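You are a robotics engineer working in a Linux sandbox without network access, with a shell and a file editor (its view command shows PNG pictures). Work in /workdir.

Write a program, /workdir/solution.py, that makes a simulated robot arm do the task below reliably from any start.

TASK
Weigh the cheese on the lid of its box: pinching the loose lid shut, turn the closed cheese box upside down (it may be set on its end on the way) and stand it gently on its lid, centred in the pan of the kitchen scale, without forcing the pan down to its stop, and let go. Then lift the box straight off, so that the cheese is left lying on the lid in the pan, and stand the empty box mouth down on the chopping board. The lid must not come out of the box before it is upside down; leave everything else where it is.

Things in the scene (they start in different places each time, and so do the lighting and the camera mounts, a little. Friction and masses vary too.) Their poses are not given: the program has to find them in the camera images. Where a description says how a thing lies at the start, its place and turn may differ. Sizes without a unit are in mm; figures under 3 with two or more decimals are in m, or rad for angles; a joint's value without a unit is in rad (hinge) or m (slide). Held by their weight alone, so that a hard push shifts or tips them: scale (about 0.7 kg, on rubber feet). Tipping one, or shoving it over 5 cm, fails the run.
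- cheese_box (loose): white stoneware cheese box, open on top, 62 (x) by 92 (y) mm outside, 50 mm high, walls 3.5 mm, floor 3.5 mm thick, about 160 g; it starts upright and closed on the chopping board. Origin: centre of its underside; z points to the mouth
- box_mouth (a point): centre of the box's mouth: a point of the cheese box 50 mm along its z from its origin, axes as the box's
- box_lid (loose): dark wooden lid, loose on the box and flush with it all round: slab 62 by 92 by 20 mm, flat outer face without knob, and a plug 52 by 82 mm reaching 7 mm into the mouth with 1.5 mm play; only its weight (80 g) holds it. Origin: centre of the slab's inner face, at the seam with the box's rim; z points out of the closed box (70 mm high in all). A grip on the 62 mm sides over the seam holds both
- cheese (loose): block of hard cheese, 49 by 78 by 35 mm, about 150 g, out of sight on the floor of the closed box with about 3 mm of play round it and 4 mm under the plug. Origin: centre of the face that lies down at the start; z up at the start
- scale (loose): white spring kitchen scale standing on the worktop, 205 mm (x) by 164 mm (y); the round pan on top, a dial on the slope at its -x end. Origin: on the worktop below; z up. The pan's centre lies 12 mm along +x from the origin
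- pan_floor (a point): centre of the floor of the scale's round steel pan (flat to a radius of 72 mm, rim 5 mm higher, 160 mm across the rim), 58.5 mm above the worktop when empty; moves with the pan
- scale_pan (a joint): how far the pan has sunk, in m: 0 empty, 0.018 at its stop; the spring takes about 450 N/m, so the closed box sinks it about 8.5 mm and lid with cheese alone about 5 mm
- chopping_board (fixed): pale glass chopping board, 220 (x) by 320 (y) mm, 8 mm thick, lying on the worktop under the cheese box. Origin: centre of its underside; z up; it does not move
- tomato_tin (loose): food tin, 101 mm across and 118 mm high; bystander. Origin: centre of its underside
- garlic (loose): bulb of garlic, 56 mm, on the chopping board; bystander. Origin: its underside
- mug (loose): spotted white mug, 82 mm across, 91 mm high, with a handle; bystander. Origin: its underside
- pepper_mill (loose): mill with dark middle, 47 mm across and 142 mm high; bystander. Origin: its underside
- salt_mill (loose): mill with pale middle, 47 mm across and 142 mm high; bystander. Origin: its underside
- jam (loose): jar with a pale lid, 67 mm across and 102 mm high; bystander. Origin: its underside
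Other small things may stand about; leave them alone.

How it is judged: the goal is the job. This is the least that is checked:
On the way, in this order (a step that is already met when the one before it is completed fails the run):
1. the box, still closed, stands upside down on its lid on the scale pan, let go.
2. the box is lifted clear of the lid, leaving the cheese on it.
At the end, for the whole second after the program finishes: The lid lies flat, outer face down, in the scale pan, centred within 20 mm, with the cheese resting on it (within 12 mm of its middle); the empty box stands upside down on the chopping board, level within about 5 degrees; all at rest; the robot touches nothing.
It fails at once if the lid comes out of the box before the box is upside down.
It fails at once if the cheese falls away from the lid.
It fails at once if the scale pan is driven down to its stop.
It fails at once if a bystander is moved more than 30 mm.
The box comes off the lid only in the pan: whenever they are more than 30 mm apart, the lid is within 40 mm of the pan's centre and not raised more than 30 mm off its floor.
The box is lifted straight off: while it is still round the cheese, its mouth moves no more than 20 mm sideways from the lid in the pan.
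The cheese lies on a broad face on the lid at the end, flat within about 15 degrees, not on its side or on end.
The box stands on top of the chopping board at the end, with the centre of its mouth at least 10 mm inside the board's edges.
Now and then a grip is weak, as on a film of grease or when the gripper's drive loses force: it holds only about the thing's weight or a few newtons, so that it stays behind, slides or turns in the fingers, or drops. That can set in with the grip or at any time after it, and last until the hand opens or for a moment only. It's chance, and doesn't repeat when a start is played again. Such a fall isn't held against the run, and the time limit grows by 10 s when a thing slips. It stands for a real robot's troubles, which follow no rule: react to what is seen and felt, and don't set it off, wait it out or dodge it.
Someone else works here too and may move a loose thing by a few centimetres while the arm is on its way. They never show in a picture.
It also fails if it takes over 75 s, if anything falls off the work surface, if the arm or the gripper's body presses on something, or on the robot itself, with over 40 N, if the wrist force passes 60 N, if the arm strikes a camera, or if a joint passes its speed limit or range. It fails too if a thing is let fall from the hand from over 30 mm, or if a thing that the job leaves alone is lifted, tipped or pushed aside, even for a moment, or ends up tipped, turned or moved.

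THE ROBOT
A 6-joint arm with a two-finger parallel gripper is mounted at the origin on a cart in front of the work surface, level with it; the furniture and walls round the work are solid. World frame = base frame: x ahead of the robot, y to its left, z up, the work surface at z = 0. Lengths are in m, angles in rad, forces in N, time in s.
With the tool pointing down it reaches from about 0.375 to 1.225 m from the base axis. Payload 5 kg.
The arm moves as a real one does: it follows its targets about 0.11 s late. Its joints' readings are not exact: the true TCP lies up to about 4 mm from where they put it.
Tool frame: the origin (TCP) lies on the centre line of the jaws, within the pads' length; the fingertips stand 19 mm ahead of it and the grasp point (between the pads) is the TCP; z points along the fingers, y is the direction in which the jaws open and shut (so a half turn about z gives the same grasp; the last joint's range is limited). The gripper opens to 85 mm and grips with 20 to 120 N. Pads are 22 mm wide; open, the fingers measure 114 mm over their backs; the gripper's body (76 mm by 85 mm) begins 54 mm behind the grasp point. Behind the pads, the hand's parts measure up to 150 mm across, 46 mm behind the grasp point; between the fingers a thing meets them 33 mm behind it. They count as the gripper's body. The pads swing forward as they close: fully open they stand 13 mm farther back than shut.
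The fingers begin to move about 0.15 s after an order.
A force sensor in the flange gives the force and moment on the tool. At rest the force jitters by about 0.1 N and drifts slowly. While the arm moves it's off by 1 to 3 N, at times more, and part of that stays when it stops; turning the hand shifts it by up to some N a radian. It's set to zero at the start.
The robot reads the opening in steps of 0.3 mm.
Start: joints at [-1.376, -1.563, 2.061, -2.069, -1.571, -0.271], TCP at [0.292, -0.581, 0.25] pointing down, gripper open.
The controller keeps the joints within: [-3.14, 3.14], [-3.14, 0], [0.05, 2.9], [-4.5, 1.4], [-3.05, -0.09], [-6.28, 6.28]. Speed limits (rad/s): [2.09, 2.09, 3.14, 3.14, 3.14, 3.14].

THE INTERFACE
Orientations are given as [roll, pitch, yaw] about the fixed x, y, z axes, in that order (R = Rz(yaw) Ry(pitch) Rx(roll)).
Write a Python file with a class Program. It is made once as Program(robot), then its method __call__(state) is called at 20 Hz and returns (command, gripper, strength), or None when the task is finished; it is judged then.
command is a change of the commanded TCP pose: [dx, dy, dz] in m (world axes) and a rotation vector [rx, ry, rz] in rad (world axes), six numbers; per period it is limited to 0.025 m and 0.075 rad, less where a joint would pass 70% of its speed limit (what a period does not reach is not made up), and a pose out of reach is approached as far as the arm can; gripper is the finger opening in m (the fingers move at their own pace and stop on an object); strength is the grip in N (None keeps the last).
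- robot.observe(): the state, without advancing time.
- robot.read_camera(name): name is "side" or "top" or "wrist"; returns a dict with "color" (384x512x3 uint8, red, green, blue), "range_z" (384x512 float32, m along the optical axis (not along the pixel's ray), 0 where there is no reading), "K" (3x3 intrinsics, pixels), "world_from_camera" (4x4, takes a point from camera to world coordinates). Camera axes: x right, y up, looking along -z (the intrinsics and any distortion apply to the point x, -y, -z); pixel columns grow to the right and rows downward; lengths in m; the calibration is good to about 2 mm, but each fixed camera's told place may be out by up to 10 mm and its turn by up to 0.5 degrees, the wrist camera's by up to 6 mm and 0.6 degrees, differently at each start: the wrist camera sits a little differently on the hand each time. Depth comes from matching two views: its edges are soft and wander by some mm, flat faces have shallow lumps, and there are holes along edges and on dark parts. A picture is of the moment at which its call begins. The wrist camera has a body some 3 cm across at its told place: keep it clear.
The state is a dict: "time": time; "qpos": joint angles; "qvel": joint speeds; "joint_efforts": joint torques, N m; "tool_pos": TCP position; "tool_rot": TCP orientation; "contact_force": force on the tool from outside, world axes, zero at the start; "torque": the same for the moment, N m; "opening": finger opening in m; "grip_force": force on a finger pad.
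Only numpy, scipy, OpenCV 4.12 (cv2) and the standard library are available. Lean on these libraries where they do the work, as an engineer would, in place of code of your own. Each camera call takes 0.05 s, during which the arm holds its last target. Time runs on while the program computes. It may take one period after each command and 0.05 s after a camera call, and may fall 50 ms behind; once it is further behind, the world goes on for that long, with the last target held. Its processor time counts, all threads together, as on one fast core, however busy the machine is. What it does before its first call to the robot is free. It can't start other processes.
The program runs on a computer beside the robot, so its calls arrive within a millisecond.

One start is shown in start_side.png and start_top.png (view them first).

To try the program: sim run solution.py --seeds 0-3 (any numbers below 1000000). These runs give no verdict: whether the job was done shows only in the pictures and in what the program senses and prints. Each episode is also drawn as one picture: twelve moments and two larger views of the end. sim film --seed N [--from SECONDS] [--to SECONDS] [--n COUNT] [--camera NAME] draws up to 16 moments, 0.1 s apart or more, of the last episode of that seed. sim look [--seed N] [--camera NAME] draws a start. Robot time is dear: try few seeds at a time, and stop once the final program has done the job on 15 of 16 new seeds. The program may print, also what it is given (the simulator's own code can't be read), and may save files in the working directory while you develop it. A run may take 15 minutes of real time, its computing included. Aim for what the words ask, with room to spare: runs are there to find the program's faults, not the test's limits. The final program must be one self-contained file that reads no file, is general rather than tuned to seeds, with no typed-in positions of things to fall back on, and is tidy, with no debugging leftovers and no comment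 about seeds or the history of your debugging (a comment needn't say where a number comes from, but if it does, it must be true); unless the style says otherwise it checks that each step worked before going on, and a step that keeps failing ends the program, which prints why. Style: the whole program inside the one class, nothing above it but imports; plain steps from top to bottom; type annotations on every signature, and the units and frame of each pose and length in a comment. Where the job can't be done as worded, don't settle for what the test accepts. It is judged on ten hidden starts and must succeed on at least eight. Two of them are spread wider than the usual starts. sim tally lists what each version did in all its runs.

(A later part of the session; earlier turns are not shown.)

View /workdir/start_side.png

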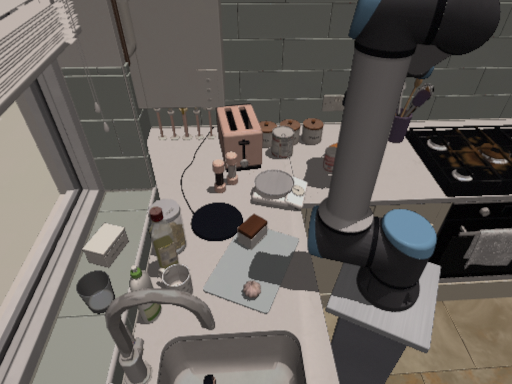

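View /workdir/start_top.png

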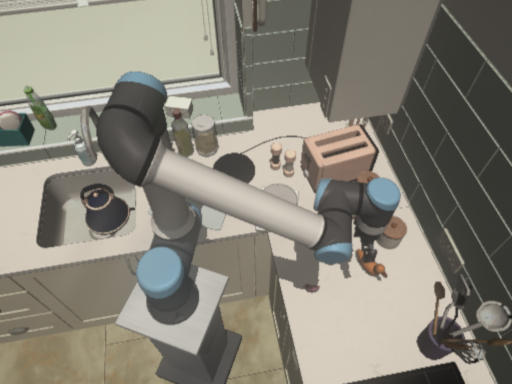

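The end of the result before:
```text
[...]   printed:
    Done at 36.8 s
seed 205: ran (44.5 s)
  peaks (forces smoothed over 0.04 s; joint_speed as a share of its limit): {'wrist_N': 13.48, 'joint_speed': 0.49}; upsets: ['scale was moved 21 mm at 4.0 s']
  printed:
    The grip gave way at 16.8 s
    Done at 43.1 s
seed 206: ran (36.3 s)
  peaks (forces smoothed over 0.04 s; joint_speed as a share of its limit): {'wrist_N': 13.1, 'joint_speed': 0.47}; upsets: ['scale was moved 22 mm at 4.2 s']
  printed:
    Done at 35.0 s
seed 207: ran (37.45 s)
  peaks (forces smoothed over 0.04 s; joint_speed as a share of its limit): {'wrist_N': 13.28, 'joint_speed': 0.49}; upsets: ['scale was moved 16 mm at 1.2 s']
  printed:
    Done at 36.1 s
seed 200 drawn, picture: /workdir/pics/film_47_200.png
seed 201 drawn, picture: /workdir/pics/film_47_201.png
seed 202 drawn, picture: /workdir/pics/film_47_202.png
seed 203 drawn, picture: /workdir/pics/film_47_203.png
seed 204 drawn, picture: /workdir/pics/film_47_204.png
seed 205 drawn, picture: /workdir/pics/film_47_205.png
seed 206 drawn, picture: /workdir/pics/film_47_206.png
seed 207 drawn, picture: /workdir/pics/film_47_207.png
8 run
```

```bash
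cd /workdir; sim run solution.py --seeds 208-215; sim tally | tail -4; python3 - <<'E'
import cv2,glob,numpy as np
for k,r in enumerate((range(200,208),range(208,216))):
    o=[]
    for s in r:
        a=cv2.imread(sorted(glob.glob(f'pics/film_*_{s}.png'))[-1])[675:]
        t=np.hstack([a[40:340,130:430],cv2.resize(a[130:330,830:1090],(390,300))]);cv2.putText(t,str(s),(5,25),0,.8,(0,0,255),2);o.append(t)
    cv2.imwrite(f'dev/end{k}.png',np.vstack([np.hstack(o[i:i+2]) for i in range(0,8,2)]))
E
```

View /workdir/dev/end0.png

View /workdir/dev/end1.png

```text
seed 208: ran (41.05 s)
  peaks (forces smoothed over 0.04 s; joint_speed as a share of its limit): {'wrist_N': 13.29, 'joint_speed': 0.49}
  printed:
    The grip gave way at 6.8 s
    Done at 39.7 s
seed 209: ran (37.2 s)
  peaks (forces smoothed over 0.04 s; joint_speed as a share of its limit): {'wrist_N': 13.97, 'joint_speed': 0.48}
  printed:
    Done at 35.9 s
seed 210: ran (37.3 s)
  peaks (forces smoothed over 0.04 s; joint_speed as a share of its limit): {'wrist_N': 11.47, 'joint_speed': 0.49}; upsets: ['scale was moved 23 mm at 17.5 s']
  printed:
    Done at 36.0 s
seed 211: ran (41.2 s)
  peaks (forces smoothed over 0.04 s; joint_speed as a share of its limit): {'wrist_N': 11.83, 'joint_speed': 0.47}; upsets: ['scale was moved 22 mm at 22.2 s']
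  printed:
    The grip gave way at 6.8 s
    Done at 39.9 s
seed 212: ran (45.8 s)
  peaks (forces smoothed over 0.04 s; joint_speed as a share of its limit): {'wrist_N': 13.06, 'joint_speed': 0.45}
  printed:
    The grip gave way at 6.6 s
    The grip gave way at 10.9 s
    Done at 44.5 s
seed 213: ran (41.1 s)
  peaks (forces smoothed over 0.04 s; joint_speed as a share of its limit): {'wrist_N': 12.02, 'joint_speed': 0.48}
  printed:
    The grip gave way at 27.3 s
    Done at 39.8 s
seed 214: ran (37.55 s)
  peaks (forces smoothed over 0.04 s; joint_speed as a share of its limit): {'wrist_N': 15.27, 'joint_speed': 0.48}; upsets: ['scale was moved 24 mm at 1.4 s']
  printed:
    Done at 36.2 s
seed 215: ran (37.0 s)
  peaks (forces smoothed over 0.04 s; joint_speed as a share of its limit): {'wrist_N': 12.52, 'joint_speed': 0.47}; upsets: ['scale was moved 25 mm at 1.1 s']
  printed:
    Done at 35.6 s
seed 208 drawn, picture: /workdir/pics/film_55_208.png
seed 209 drawn, picture: /workdir/pics/film_55_209.png
seed 210 drawn, picture: /workdir/pics/film_55_210.png
seed 211 drawn, picture: /workdir/pics/film_55_211.png
seed 212 drawn, picture: /workdir/pics/film_55_212.png
seed 213 drawn, picture: /workdir/pics/film_55_213.png
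seed 214 drawn, picture: /workdir/pics/film_55_214.png
seed 215 drawn, picture: /workdir/pics/film_55_215.png
8 run
version 17, dev/dbg.py: 1 runs, on seeds 11; peak wrist force 16 N, highest fall 6 mm, largest shift of a thing to be left alone 1 mm
version 18, solution.py: 8 runs, on seeds 100-107; peak wrist force 14 N, highest fall 0 mm, largest shift of a thing to be left alone 1 mm
version 19, dev/dbg.py: 1 runs, on seeds 106; peak wrist force 9 N, highest fall 0 mm, largest shift of a thing to be left alone 1 mm
version 20, solution.py as it stands: 16 runs, on seeds 200-215; peak wrist force 15 N, highest fall 0 mm, largest shift of a thing to be left alone 1 mm
```

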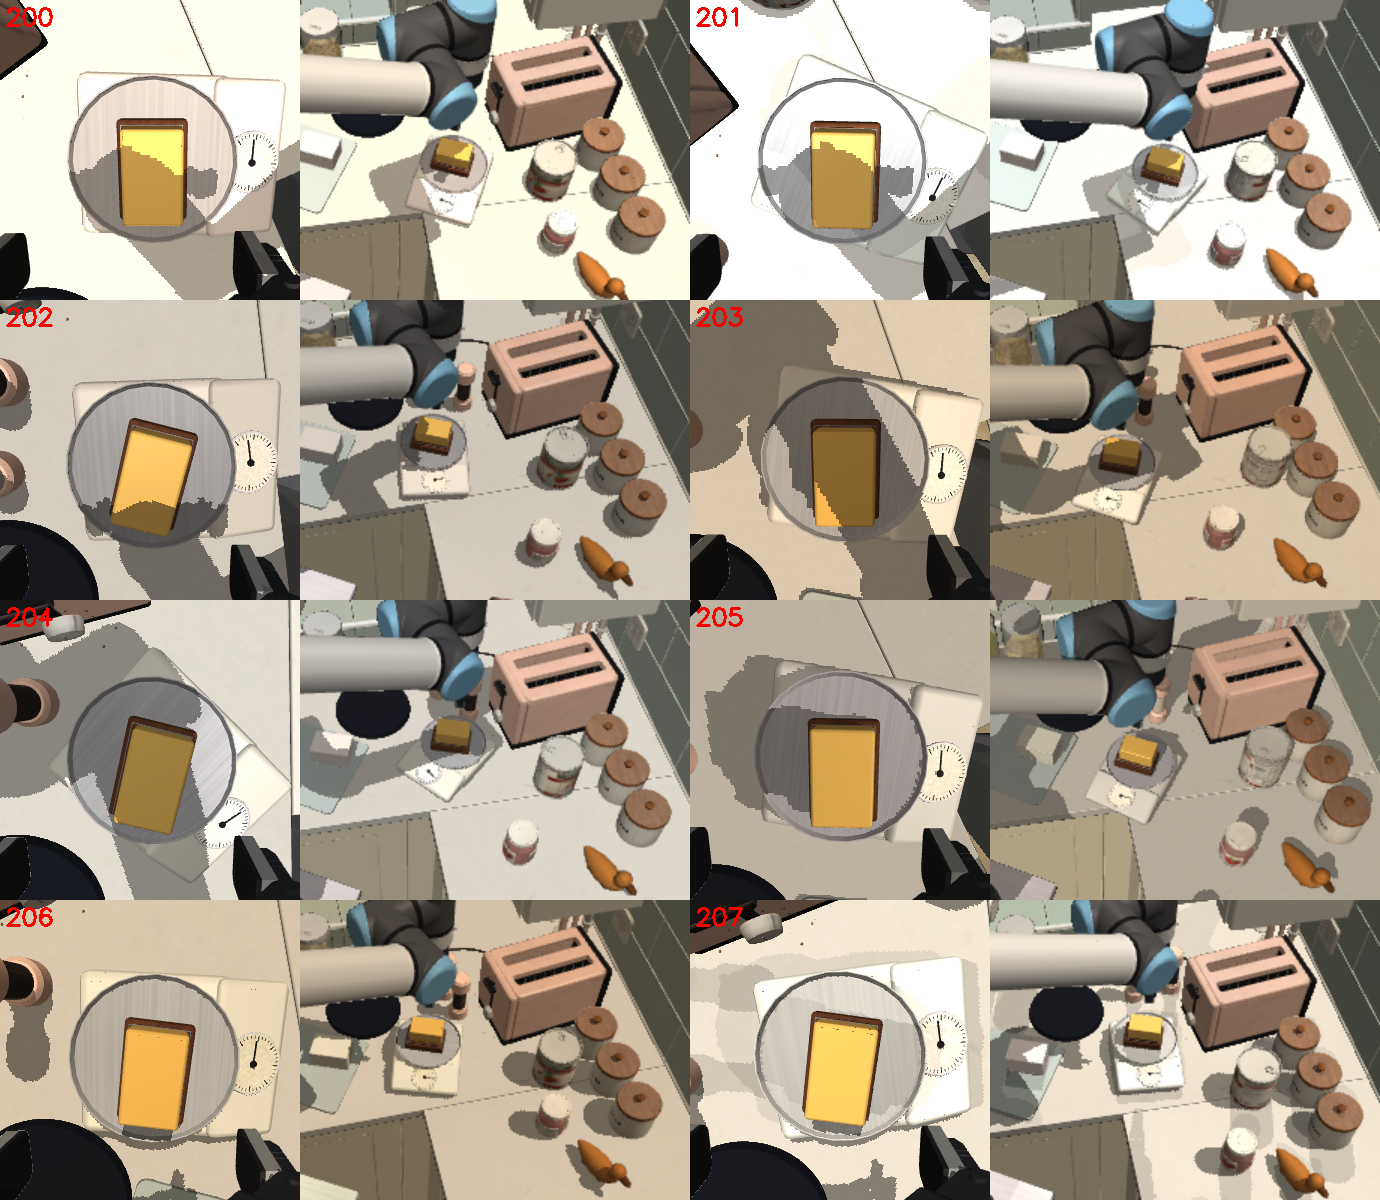

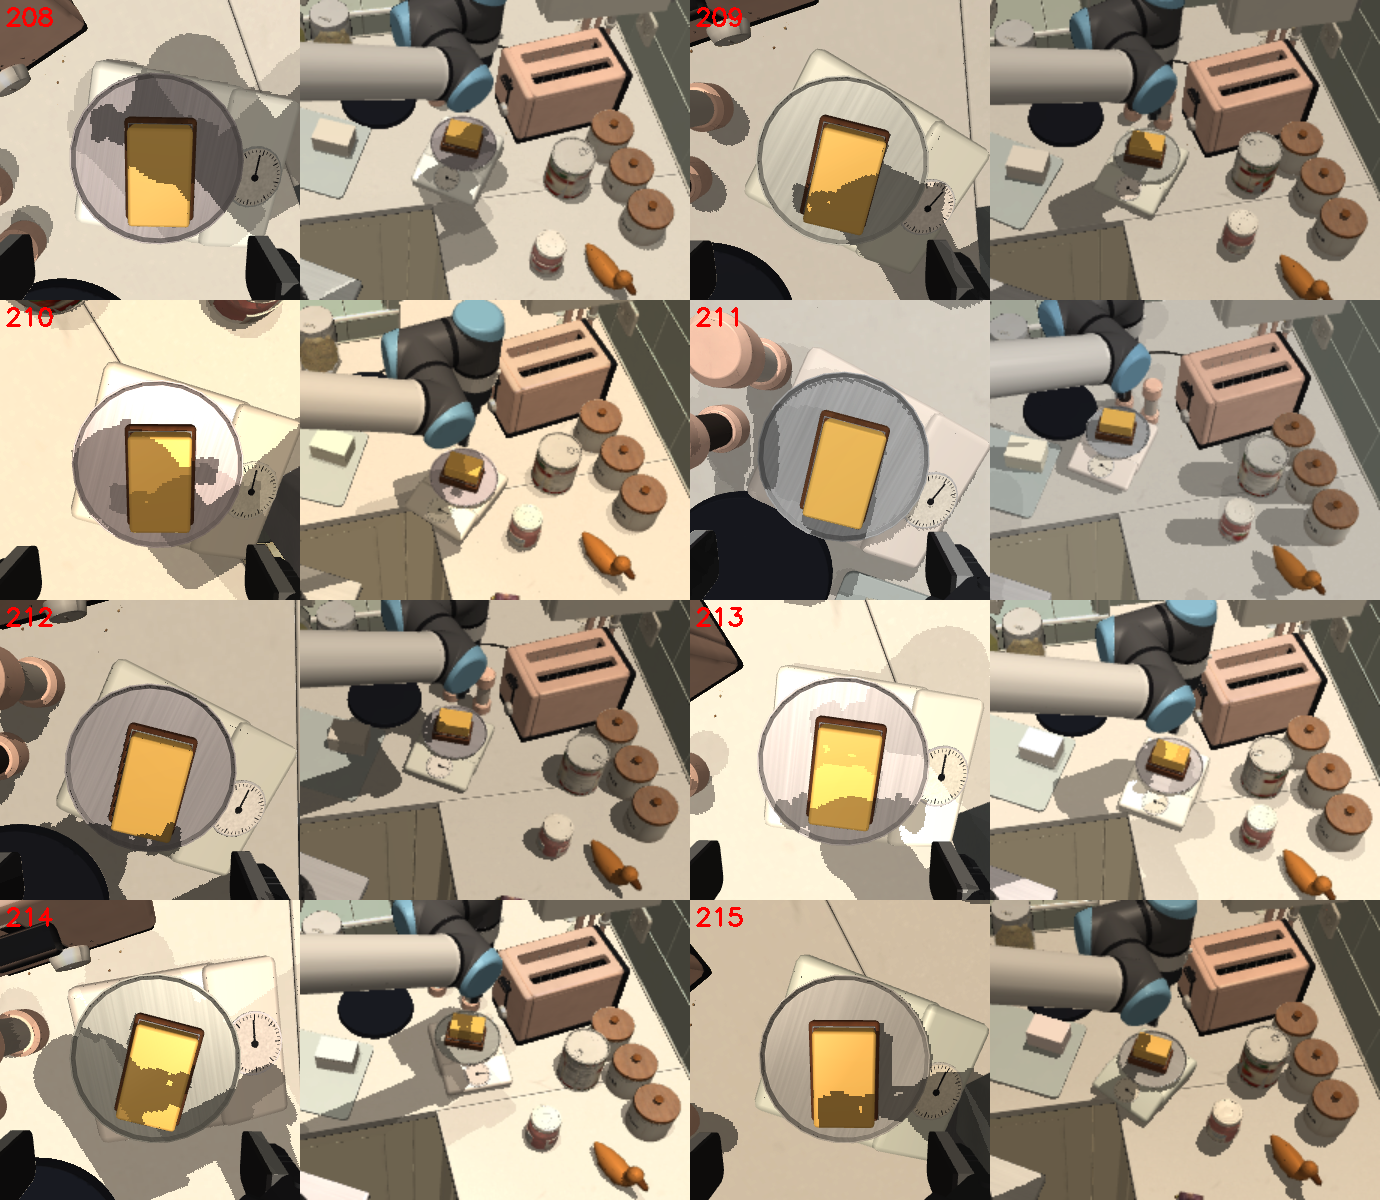

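```bash
cd /workdir; sim film --seed 205 --from 16.4 --to 29.6 --n 16 --camera wrist; sed -n 1,60p solution.py; sed -n 240,270p solution.py; sed -n 408,640p solution.py; wc -l solution.py; grep -n -i "seed\|debug\|open(" solution.py
```

View /workdir/pics/part_6_205.png

```text
picture: /workdir/pics/part_6_205.png
from __future__ import annotations

from typing import Any, Callable, Generator

import cv2
import numpy as np
from scipy.optimize import least_squares
from scipy.spatial import cKDTree
from scipy.spatial.transform import Rotation


class Program:
    """Turns the cheese box onto its lid in the scale pan, then lifts the box off.

    The half turn is made as two quarter turns about the jaw axis, with the box stood on its
    end on the board in between, so that the hand always comes from above. The box travels
    on its end, where the cheese does not load the lid, and is rolled onto the lid in the pan.

    Lengths are in m, angles in rad, forces in N and times in s. A pose is a 4x4 matrix.
    World frame: the robot's base, z up. Tool frame: z along the fingers, y along the jaws'
    travel, +x towards the wrist camera. Box frame: origin at the centre of the closed box,
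    x across the 62 mm sides, +y towards the end that is gripped, +z towards the lid.
    A box's `turns` counts quarter turns about its x: 0 upright, 1 on end, 2 upside down.
    Methods that move the arm are generators, which yield one command per period.
    """

    CLOSED = np.array([0.031, 0.046, 0.035])  # m, box frame: half sizes of box with lid
    LID = 0.020  # m, thickness of the lid's slab
    BOARD = 0.008  # m, thickness of the board
    PAN_FLOOR = 0.0585  # m above the worktop, pan empty
    PAN_RADIUS = 0.080  # m
    PAN_SINK = 0.008  # m, how far the pan is lowered before the box is let go
    JOLT = 6.0  # N within one period: more than the pan's spring can give
    OPEN = 0.085  # m, finger opening
    LIGHT_GRIP, GRIP, FIRM_GRIP = 25.0, 60.0, 120.0  # N: to shut the lid, as a rule, after a slip
    STANDOFF = 0.08  # m along the fingers, from a grasp back to where the box is looked at
    LOOK_HEIGHT = 0.25  # m, world z of the TCP for an overview
    SKIM = 0.005  # m between box and board during a turn
    TIPPED = 0.85  # rad short of flat: the box is then over the lid's edge and falls onto the lid
    HOVER = 0.025  # m between a travelling box and the pan's floor
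    CHEESE_TOP = 0.057  # m over the empty pan's floor, when lid and cheese lie in it
    TRIES = 4

    # Grasps as (y, z, angle): the TCP in the box frame (m), and the direction from it to the
    # wrist (rad from the box's +y towards its +z). The knuckles stay some 4 mm off the box.
    LID_SIDE_GRASPS = ((0.030, 0.012, 0.91), (0.031, 0.012, 1.05), (0.032, 0.012, 1.19))
    FLOOR_SIDE_GRASP = (0.0305, 0.013, -0.52)
    LIFT_OFF_GRASP = (0.0, -0.015, -np.pi / 2)

    # Spheres round fingers, camera, gripper and wrist: x, y, z, radius in m, tool frame.
    HAND = np.array([
        [0, 0.055, -0.045, 0.025], [0, -0.055, -0.045, 0.025], [0, 0, -0.09, 0.05],
        [0.066, 0.015, -0.123, 0.03], [0, 0, -0.15, 0.05], [0, 0, -0.21, 0.055],
        [0, 0, -0.27, 0.075]])
    # m: from the fourth joint to the wrist's centre, that joint's offset from the arm's plane,
    # and the radius of its housing.
    WRIST_LINK, WRIST_ASIDE, WRIST_RADIUS = 0.12, 0.174, 0.075
    SHOULDER = np.array([0, 0, 0.181])  # m, world

    def __init__(self, robot: Any) -> None:

    def empty_on_board(self, box: np.ndarray) -> bool:
        """Whether the box (pose, world) stands level and mouth down, well inside the board."""
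        return (self.half is not self.CLOSED and self.turns(box) == 2 and self.is_level(box)
                and abs(self.underside(box) - self.board_top) < 0.006
                and self.inside_board(box[:2, 3]) > 0.048)

    # ------------------------------------------------------------------ handling the box

    def approach(self, box: np.ndarray,
                 grasp: tuple[float, float, float]) -> Generator[tuple, None, np.ndarray]:
        """Lines the hand up a little way off the box (pose, world), with the lid shut. Returns
        the box pose (world) as seen from there."""
        turns, pressed = self.turns(box), False
        for _ in range(2 * self.TRIES):
            goal = box @ self.grasp_pose(grasp)
            standoff = self.backed_off(goal, self.STANDOFF)
            if self.turns(box) != turns:
                return box
            if self.near(self.target, standoff, 0.012, 0.12):
                if turns != 1 or pressed or (gap := self.lid_gap(box)) < 0.002:
                    return box
                pressed = yield from self.press_lid_shut(box, min(gap, 0.007))
            yield from self.move(self.roomiest([(standoff, [standoff, goal])]))
            box = yield from self.look_for_box(box)
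        raise RuntimeError("the box does not stay shut and in place")

    def pick(self, box: np.ndarray,
             grasp: tuple[float, float, float]) -> Generator[tuple, None, tuple[np.ndarray, bool]]:
        """Grips the box (pose, world). Returns its pose as last seen and whether it is held."""
        turns = self.turns(box)

    def let_go_and_look(self) -> Generator[tuple, None, np.ndarray]:
        """Opens the hand and backs it off. Returns the box pose (world) as seen from there."""
        last = self.box_pose()
        yield from self.fingers(self.OPEN)
        yield from self.move(self.backed_off(self.target, self.STANDOFF), speed=0.12)
        return (yield from self.look_for_box(last))

    def look_for_box(self, last: np.ndarray) -> Generator[tuple, None, np.ndarray]:
        """Returns the box pose (world), looking from higher up if it is not seen near its `last`
        pose (world)."""
        for _ in range(self.TRIES):
            box = self.find_box(last)
            if box is not None:
                return box
            yield from self.look_down_at(last[:2, 3])
        raise RuntimeError("the box is lost, or lies in a way that it cannot be gripped")

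    def slipped(self) -> bool:
        """Whether the grip has weakened or the box has moved in it; if so it is tightened."""
        if self.firm() and not self.shifted(0.004, 0.07):
            return False
        print(f"The grip gave way at {self.state['time']:.1f} s")
        self.strength = self.FIRM_GRIP
        return True

    def sliding(self) -> bool:
        """Whether the box has moved so far in the grip, firm or weak, that the move is unsafe."""
        return self.empty_handed() or self.shifted(0.008, 0.2)

    def shifted(self, length: float, angle: float) -> bool:
        """Whether the camera, asked at about 7 Hz, shows the box moved in the hand by over
        `length` (m) or `angle` (rad)."""
        if self.state["time"] < self.watched + 0.14:
            return False
        self.watched = self.state["time"]
        seen = self.find_in_hand()
        return seen is None or not self.near(seen, self.held, length, angle)

    def firm(self) -> bool:
        """Whether the fingers press on the box with their proper force."""
        return not self.empty_handed() and self.state["grip_force"] > 0.6 * self.GRIP

    def empty_handed(self) -> bool:
        """Whether the fingers have closed further than the box allows."""
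        return self.state["opening"] < 2 * self.CLOSED[0] - 0.006

    # ------------------------------------------------------------------ motion

    def command(self, pose: np.ndarray) -> tuple[np.ndarray, float, float]:
        """One period's order towards the TCP `pose` (world), within the interface's limits."""
        shift, turn = self.difference(self.target, pose)
        share = 1 / max(1.0, np.linalg.norm(shift) / 0.024, np.linalg.norm(turn) / 0.072)
        self.target = self.between(self.target, pose, share)
        return share * np.r_[shift, turn], self.opening, self.strength

    def follow(self, path: Callable[[float], np.ndarray], duration: float,
               stop: Callable[[], bool] | None = None) -> Generator[tuple, None, bool]:
        """Runs the TCP along path(0..1) (poses, world) in `duration` s, easing in and out.
        Returns False if `stop`, asked every period, cut it short."""
        start = self.robot.observe()["time"]
        while not self.near(self.target, path(1.0), 1e-6, 1e-5):
            phase = min(1.0, (self.robot.observe()["time"] + 0.05 - start) / duration)
            yield self.command(path(phase * phase * (3 - 2 * phase)))
            if stop is not None and stop():
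                return False
        return True

    def move(self, goal: np.ndarray, speed: float = 0.25, settle: bool = True,
             stop: Callable[[], bool] | None = None) -> Generator[tuple, None, bool]:
        """Straight TCP move to `goal` (pose, world) at a mean `speed` (m/s). Returns whether
        it got there."""
        start = self.target
        done = yield from self.follow(lambda share: self.between(start, goal, share),
                                      self.duration(start, goal, speed, 0.9), stop)
        if settle:
            yield from self.settle()
        return done

    def move_box(self, goal: np.ndarray, speed: float,
                 stop: Callable[[], bool]) -> Generator[tuple, None, bool]:
        """Moves the held box to `goal` (pose, world) at a mean `speed` (m/s). Returns False if
        `stop` cut it short."""
        return (yield from self.move(goal @ np.linalg.inv(self.held), speed, False, stop))

    def look_down_at(self, place: np.ndarray) -> Generator[tuple, None, None]:
        """Brings the hand, pointing down, high above `place` (m, world xy)."""
        if self.target[2, 3] < self.LOOK_HEIGHT - 0.07:
            yield from self.move(self.raised(self.target, self.LOOK_HEIGHT - 0.06
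                                             - self.target[2, 3]), settle=False)
        down = self.resting_pose(place, 0, self.heading, 2) @ self.grasp_pose(self.LIFT_OFF_GRASP)
        yield from self.move(self.pose(down[:3, :3], [*place, self.LOOK_HEIGHT]), speed=0.3)

    def settle(self) -> Generator[tuple, None, None]:
        """Waits until the arm has caught up with its target."""
        for _ in range(12):
            yield self.command(self.target)
            if np.abs(self.state["qvel"]).max() < 0.006:
                break
        if not self.near(self.tool_pose(), self.target, 0.003, 0.01):
            self.target = self.tool_pose()

    def fingers(self, opening: float) -> Generator[tuple, None, None]:
        """Orders a finger `opening` (m) and waits until the fingers have stopped."""
        self.opening = opening
        readings = []
        while len(readings) < 40 and (len(readings) < 8 or np.ptp(readings[-3:]) > 0.0004):
            yield self.command(self.target)
            readings.append(self.state["opening"])
        self.strength = self.GRIP

    # ------------------------------------------------------------------ choosing places

    def free_spot(self, wish: np.ndarray) -> np.ndarray:
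        """A place (m, world xy) near `wish` that is well inside the board, clear of things and
        not too close to the robot's base."""
        low, high = self.board.min(axis=0), self.board.max(axis=0)
        grid = np.mgrid[low[0]:high[0]:0.01, low[1]:high[1]:0.01].reshape(2, -1).T
        inside = np.array([self.inside_board(place) for place in grid])
        room = cKDTree(self.obstacles[:, :2]).query(grid)[0]
        lack = (2 * np.maximum(0, 0.065 - inside) + np.maximum(0, 0.11 - room)
                + np.maximum(0, 0.44 - np.linalg.norm(grid, axis=1)))
        return grid[np.argmin(10 * lack + np.linalg.norm(grid - wish, axis=1))]

    def nearest_rest(self, place: np.ndarray) -> tuple[np.ndarray, bool]:
        """Where (m, world xy) to stand a box that is over `place`, and whether that is the pan."""
        if self.half is self.CLOSED and np.linalg.norm(place - self.pan) < 0.11:
            return self.pan, True
        return (place if self.inside_board(place) > 0.055 else self.free_spot(place)), False

    def inside_board(self, place: np.ndarray) -> float:
        """Distance (m) of `place` (m, world xy) from the board's edge, negative outside."""
        return cv2.pointPolygonTest(self.board, (float(place[0]), float(place[1])), True)

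    def resting_poses(self, place: np.ndarray, level: float, turns: int) -> list[np.ndarray]:
        """Box poses (world) at `place` (m, xy) on `level` (m, z), the preferred yaw first."""
        return [self.resting_pose(place, level, self.heading + swing, turns)
                for swing in sorted(np.linspace(-0.72, 0.72, 13), key=abs)]

    def roomiest(self, options: list[tuple[Any, list[np.ndarray]]]) -> Any:
        """Of (choice, TCP poses it needs, world), the first choice that leaves 30 mm of room,
        or else the one that leaves most."""
        tree = cKDTree(self.obstacles, balanced_tree=False)
        rooms = []
        for choice, poses in options:
            rooms.append(min(self.room(pose, tree) for pose in poses))
            if rooms[-1] > 0.03:
                return choice
        if max(rooms) < -0.02:
            raise RuntimeError("there is no room for the hand")
        return options[int(np.argmax(rooms))][0]

    def room(self, tool: np.ndarray, obstacles: cKDTree) -> float:
        """Least distance (m) of hand and wrist from obstacles, and of the wrist from low things
        and from the arm's own shoulder, at the TCP pose `tool` (world)."""
        hand = self.transform(tool, self.HAND[:, :3])
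        wrist = hand[-1]
        base_angle = (np.arctan2(wrist[1], wrist[0])
                     - np.arcsin(min(1.0, self.WRIST_ASIDE / np.linalg.norm(wrist[:2]))))
        aside = np.array([-np.sin(base_angle), np.cos(base_angle), 0])
        link = np.cross(tool[:3, 2], aside)
        joint = wrist - self.WRIST_LINK * link / np.linalg.norm(link)
        housing = np.linspace(joint, joint - self.WRIST_ASIDE * aside, 3)  # m, world
        radii = np.r_[self.HAND[:, 3], [self.WRIST_RADIUS] * 3]
        return min((obstacles.query(np.vstack([hand, housing]))[0] - radii).min(),
                   joint[2] - self.WRIST_RADIUS - 0.04,
                   np.linalg.norm(housing[-1] - self.SHOULDER) - 0.2)

    # ------------------------------------------------------------------ seeing

    @staticmethod
    def cloud(picture: dict[str, Any], pose: np.ndarray, stride: int = 1) -> np.ndarray:
        """Rows x columns x 3 points (m; NaN without reading) in the frame that the camera
        `pose` is given in."""
        depth = picture["range_z"][::stride, ::stride]
        depth = np.where(depth > 0, depth, np.nan)
        k = picture["K"]
        x = (np.arange(depth.shape[1]) * stride - k[0, 2]) / k[0, 0]
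        y = (np.arange(depth.shape[0]) * stride - k[1, 2]) / k[1, 1]
        return Program.transform(pose, np.dstack([x * depth, -y[:, None] * depth, -depth]))

    def wrist_picture(self, stride: int = 1) -> tuple[np.ndarray, dict[str, Any], np.ndarray]:
        """Points (m, tool frame), the picture with its camera pose corrected, and the TCP pose
        (world) at that moment."""
        tool = self.tool_pose()
        picture = self.robot.read_camera("wrist")
        mount = np.linalg.inv(tool) @ picture["world_from_camera"]
        mount[:3, 3] += self.camera_shift
        return (self.cloud(picture, mount, stride),
                {**picture, "world_from_camera": tool @ mount}, tool)

    def wrist_view(self) -> tuple[np.ndarray, dict[str, Any]]:
        """Points (m, world) seen by the wrist camera, the hand left out, and the picture."""
        points, picture, tool = self.wrist_picture()
        hand = cv2.dilate((points[..., 2] < 0.016).astype(np.uint8), np.ones((7, 7)))
        points[hand > 0] = np.nan
        return self.transform(tool, points), picture

    def calibrate_wrist_camera(self) -> None:
        """Measures the wrist camera's true place from three faces of the open finger at -y:
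        the pad's inner face, its side towards the camera, and the ledge at its root."""
        points = np.vstack([self.wrist_picture()[0].reshape(-1, 3) for _ in range(2)])
        x, y, z = points[(abs(points[:, 1] + 0.045) < 0.015) & (points[:, 2] < 0)].T  # m, tool
        pad = (z > -0.024) & (z < -0.008)
        face = self.commonest(y[pad], 0.001)
        behind = (y < face - 0.002) & (y > face - 0.005)
        side = self.commonest(x[pad & behind], 0.001)
        ledge = self.commonest(z[behind & (x < side - 0.002) & (x > side - 0.010)
                                 & (abs(z + 0.032) < 0.009)], 0.002)
        shift = np.array([0.011 - side, -self.state["opening"] / 2 - face, -0.032 - ledge])
        self.camera_shift = np.clip(np.nan_to_num(shift), -0.008, 0.008)

    def search_fixed_cameras(self) -> tuple[np.ndarray, np.ndarray]:
        """Rough places (m, world xy) of the pan and of the box. Also notes the obstacles."""
        clouds = []
        for name in ("side", "top"):
            picture = self.robot.read_camera(name)
            points = self.cloud(picture, picture["world_from_camera"])
            points[..., 2] = self.heights(points, 0.0, (0.0,), 0.02)
            reach = np.linalg.norm(points[..., :2], axis=2)
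            by_hand = np.linalg.norm(points[..., :2] - self.target[:2, 3], axis=2) < 0.2
            arm = (reach < 0.3) | (points[..., 2] > np.where(by_hand, 0.2, 0.36))
            points[arm | (reach > 1.0)] = np.nan
            self.add_obstacles(points)
            clouds.append(points[np.isfinite(points[..., 2])])
        points = np.vstack(clouds)
        pan = abs(points[:, 2] - self.PAN_FLOOR - 0.002) < 0.011
        lid = abs(points[:, 2] - self.BOARD - 2 * self.CLOSED[2]) < 0.012
        return (self.best_disc(points, pan, pan, 0.075, 0.09, 0.008),
                self.best_disc(points, lid, points[:, 2] > 0.035, 0.033, 0.06, 0.008))

    def add_obstacles(self, points: np.ndarray) -> None:
        """Keeps those of a picture's points (m, world) that lie on things standing up."""
938 solution.py
```

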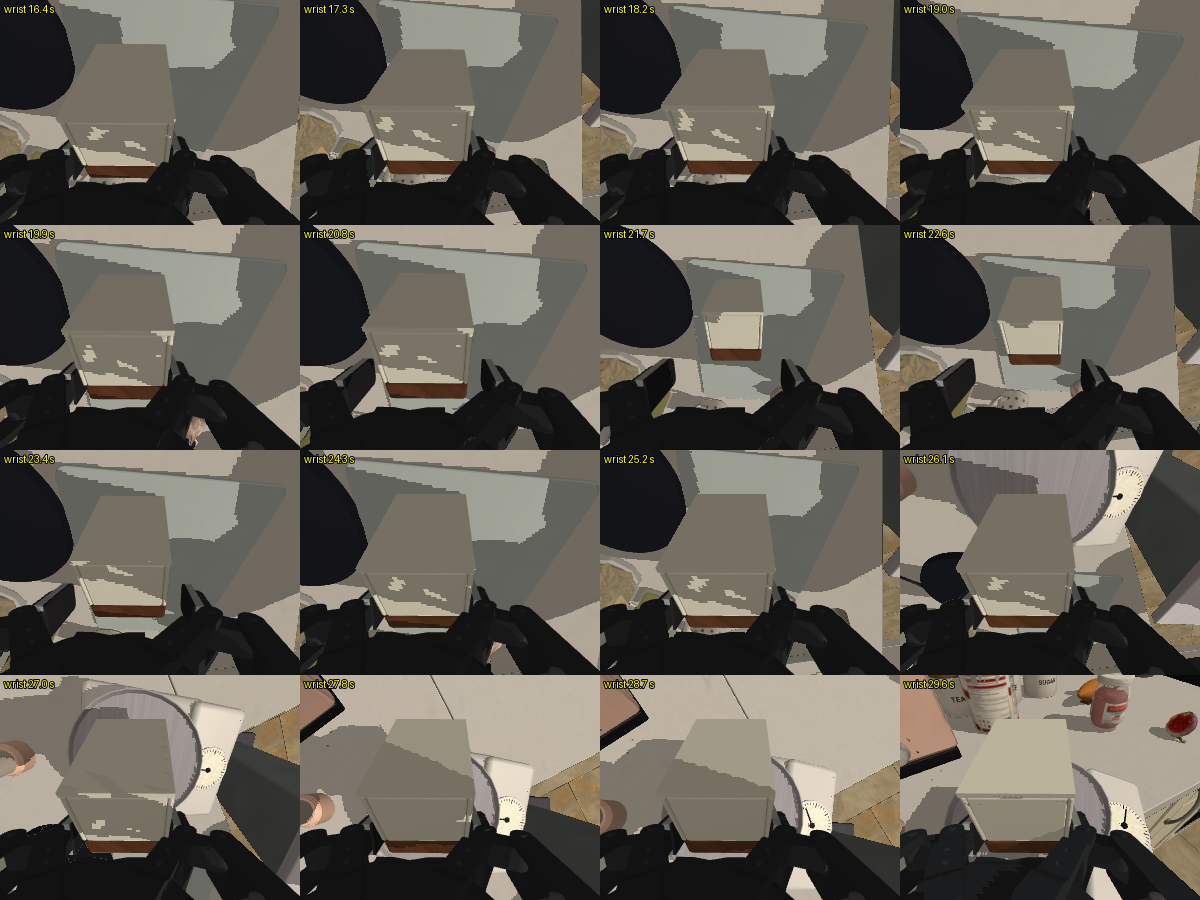

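```bash
cd /workdir && python -m py_compile solution.py && wc -l solution.py && sim tally | tail -40
```

```text
938 solution.py
versions 1-8: 21 runs
version 9, dev/dbg.py: 1 runs, on seeds 5; peak wrist force 20 N, highest fall 1 mm, largest shift of a thing to be left alone 1 mm
version 10, dev/dbga.py: 1 runs, on seeds 10; peak wrist force 77 N, highest fall 102 mm, largest shift of a thing to be left alone 1 mm
version 11, dev/dbgb.py: 1 runs, on seeds 11; peak wrist force 12 N, highest fall 45 mm, largest shift of a thing to be left alone 1 mm
version 12, dev/dbg.py: 1 runs, on seeds 10; peak wrist force 13 N, highest fall 13 mm, largest shift of a thing to be left alone 1 mm
version 13, dev/dbg.py: 1 runs, on seeds 11; peak wrist force 60 N, highest fall 11 mm, largest shift of a thing to be left alone 1 mm
version 14, dev/dbg.py: 1 runs, on seeds 10; peak wrist force 13 N, highest fall 100 mm, largest shift of a thing to be left alone 1 mm
version 15, dev/dbg.py: 1 runs, on seeds 11; peak wrist force 34 N, highest fall 16 mm, largest shift of a thing to be left alone 1 mm
version 16, dev/dbg.py: 1 runs, on seeds 11; peak wrist force 60 N, highest fall 6 mm, largest shift of a thing to be left alone 1 mm
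version 17, dev/dbg.py: 1 runs, on seeds 11; peak wrist force 16 N, highest fall 6 mm, largest shift of a thing to be left alone 1 mm
version 18, solution.py: 8 runs, on seeds 100-107; peak wrist force 14 N, highest fall 0 mm, largest shift of a thing to be left alone 1 mm
version 19, dev/dbg.py: 1 runs, on seeds 106; peak wrist force 9 N, highest fall 0 mm, largest shift of a thing to be left alone 1 mm
version 20, solution.py as it stands: 16 runs, on seeds 200-215; peak wrist force 15 N, highest fall 0 mm, largest shift of a thing to be left alone 1 mm
```

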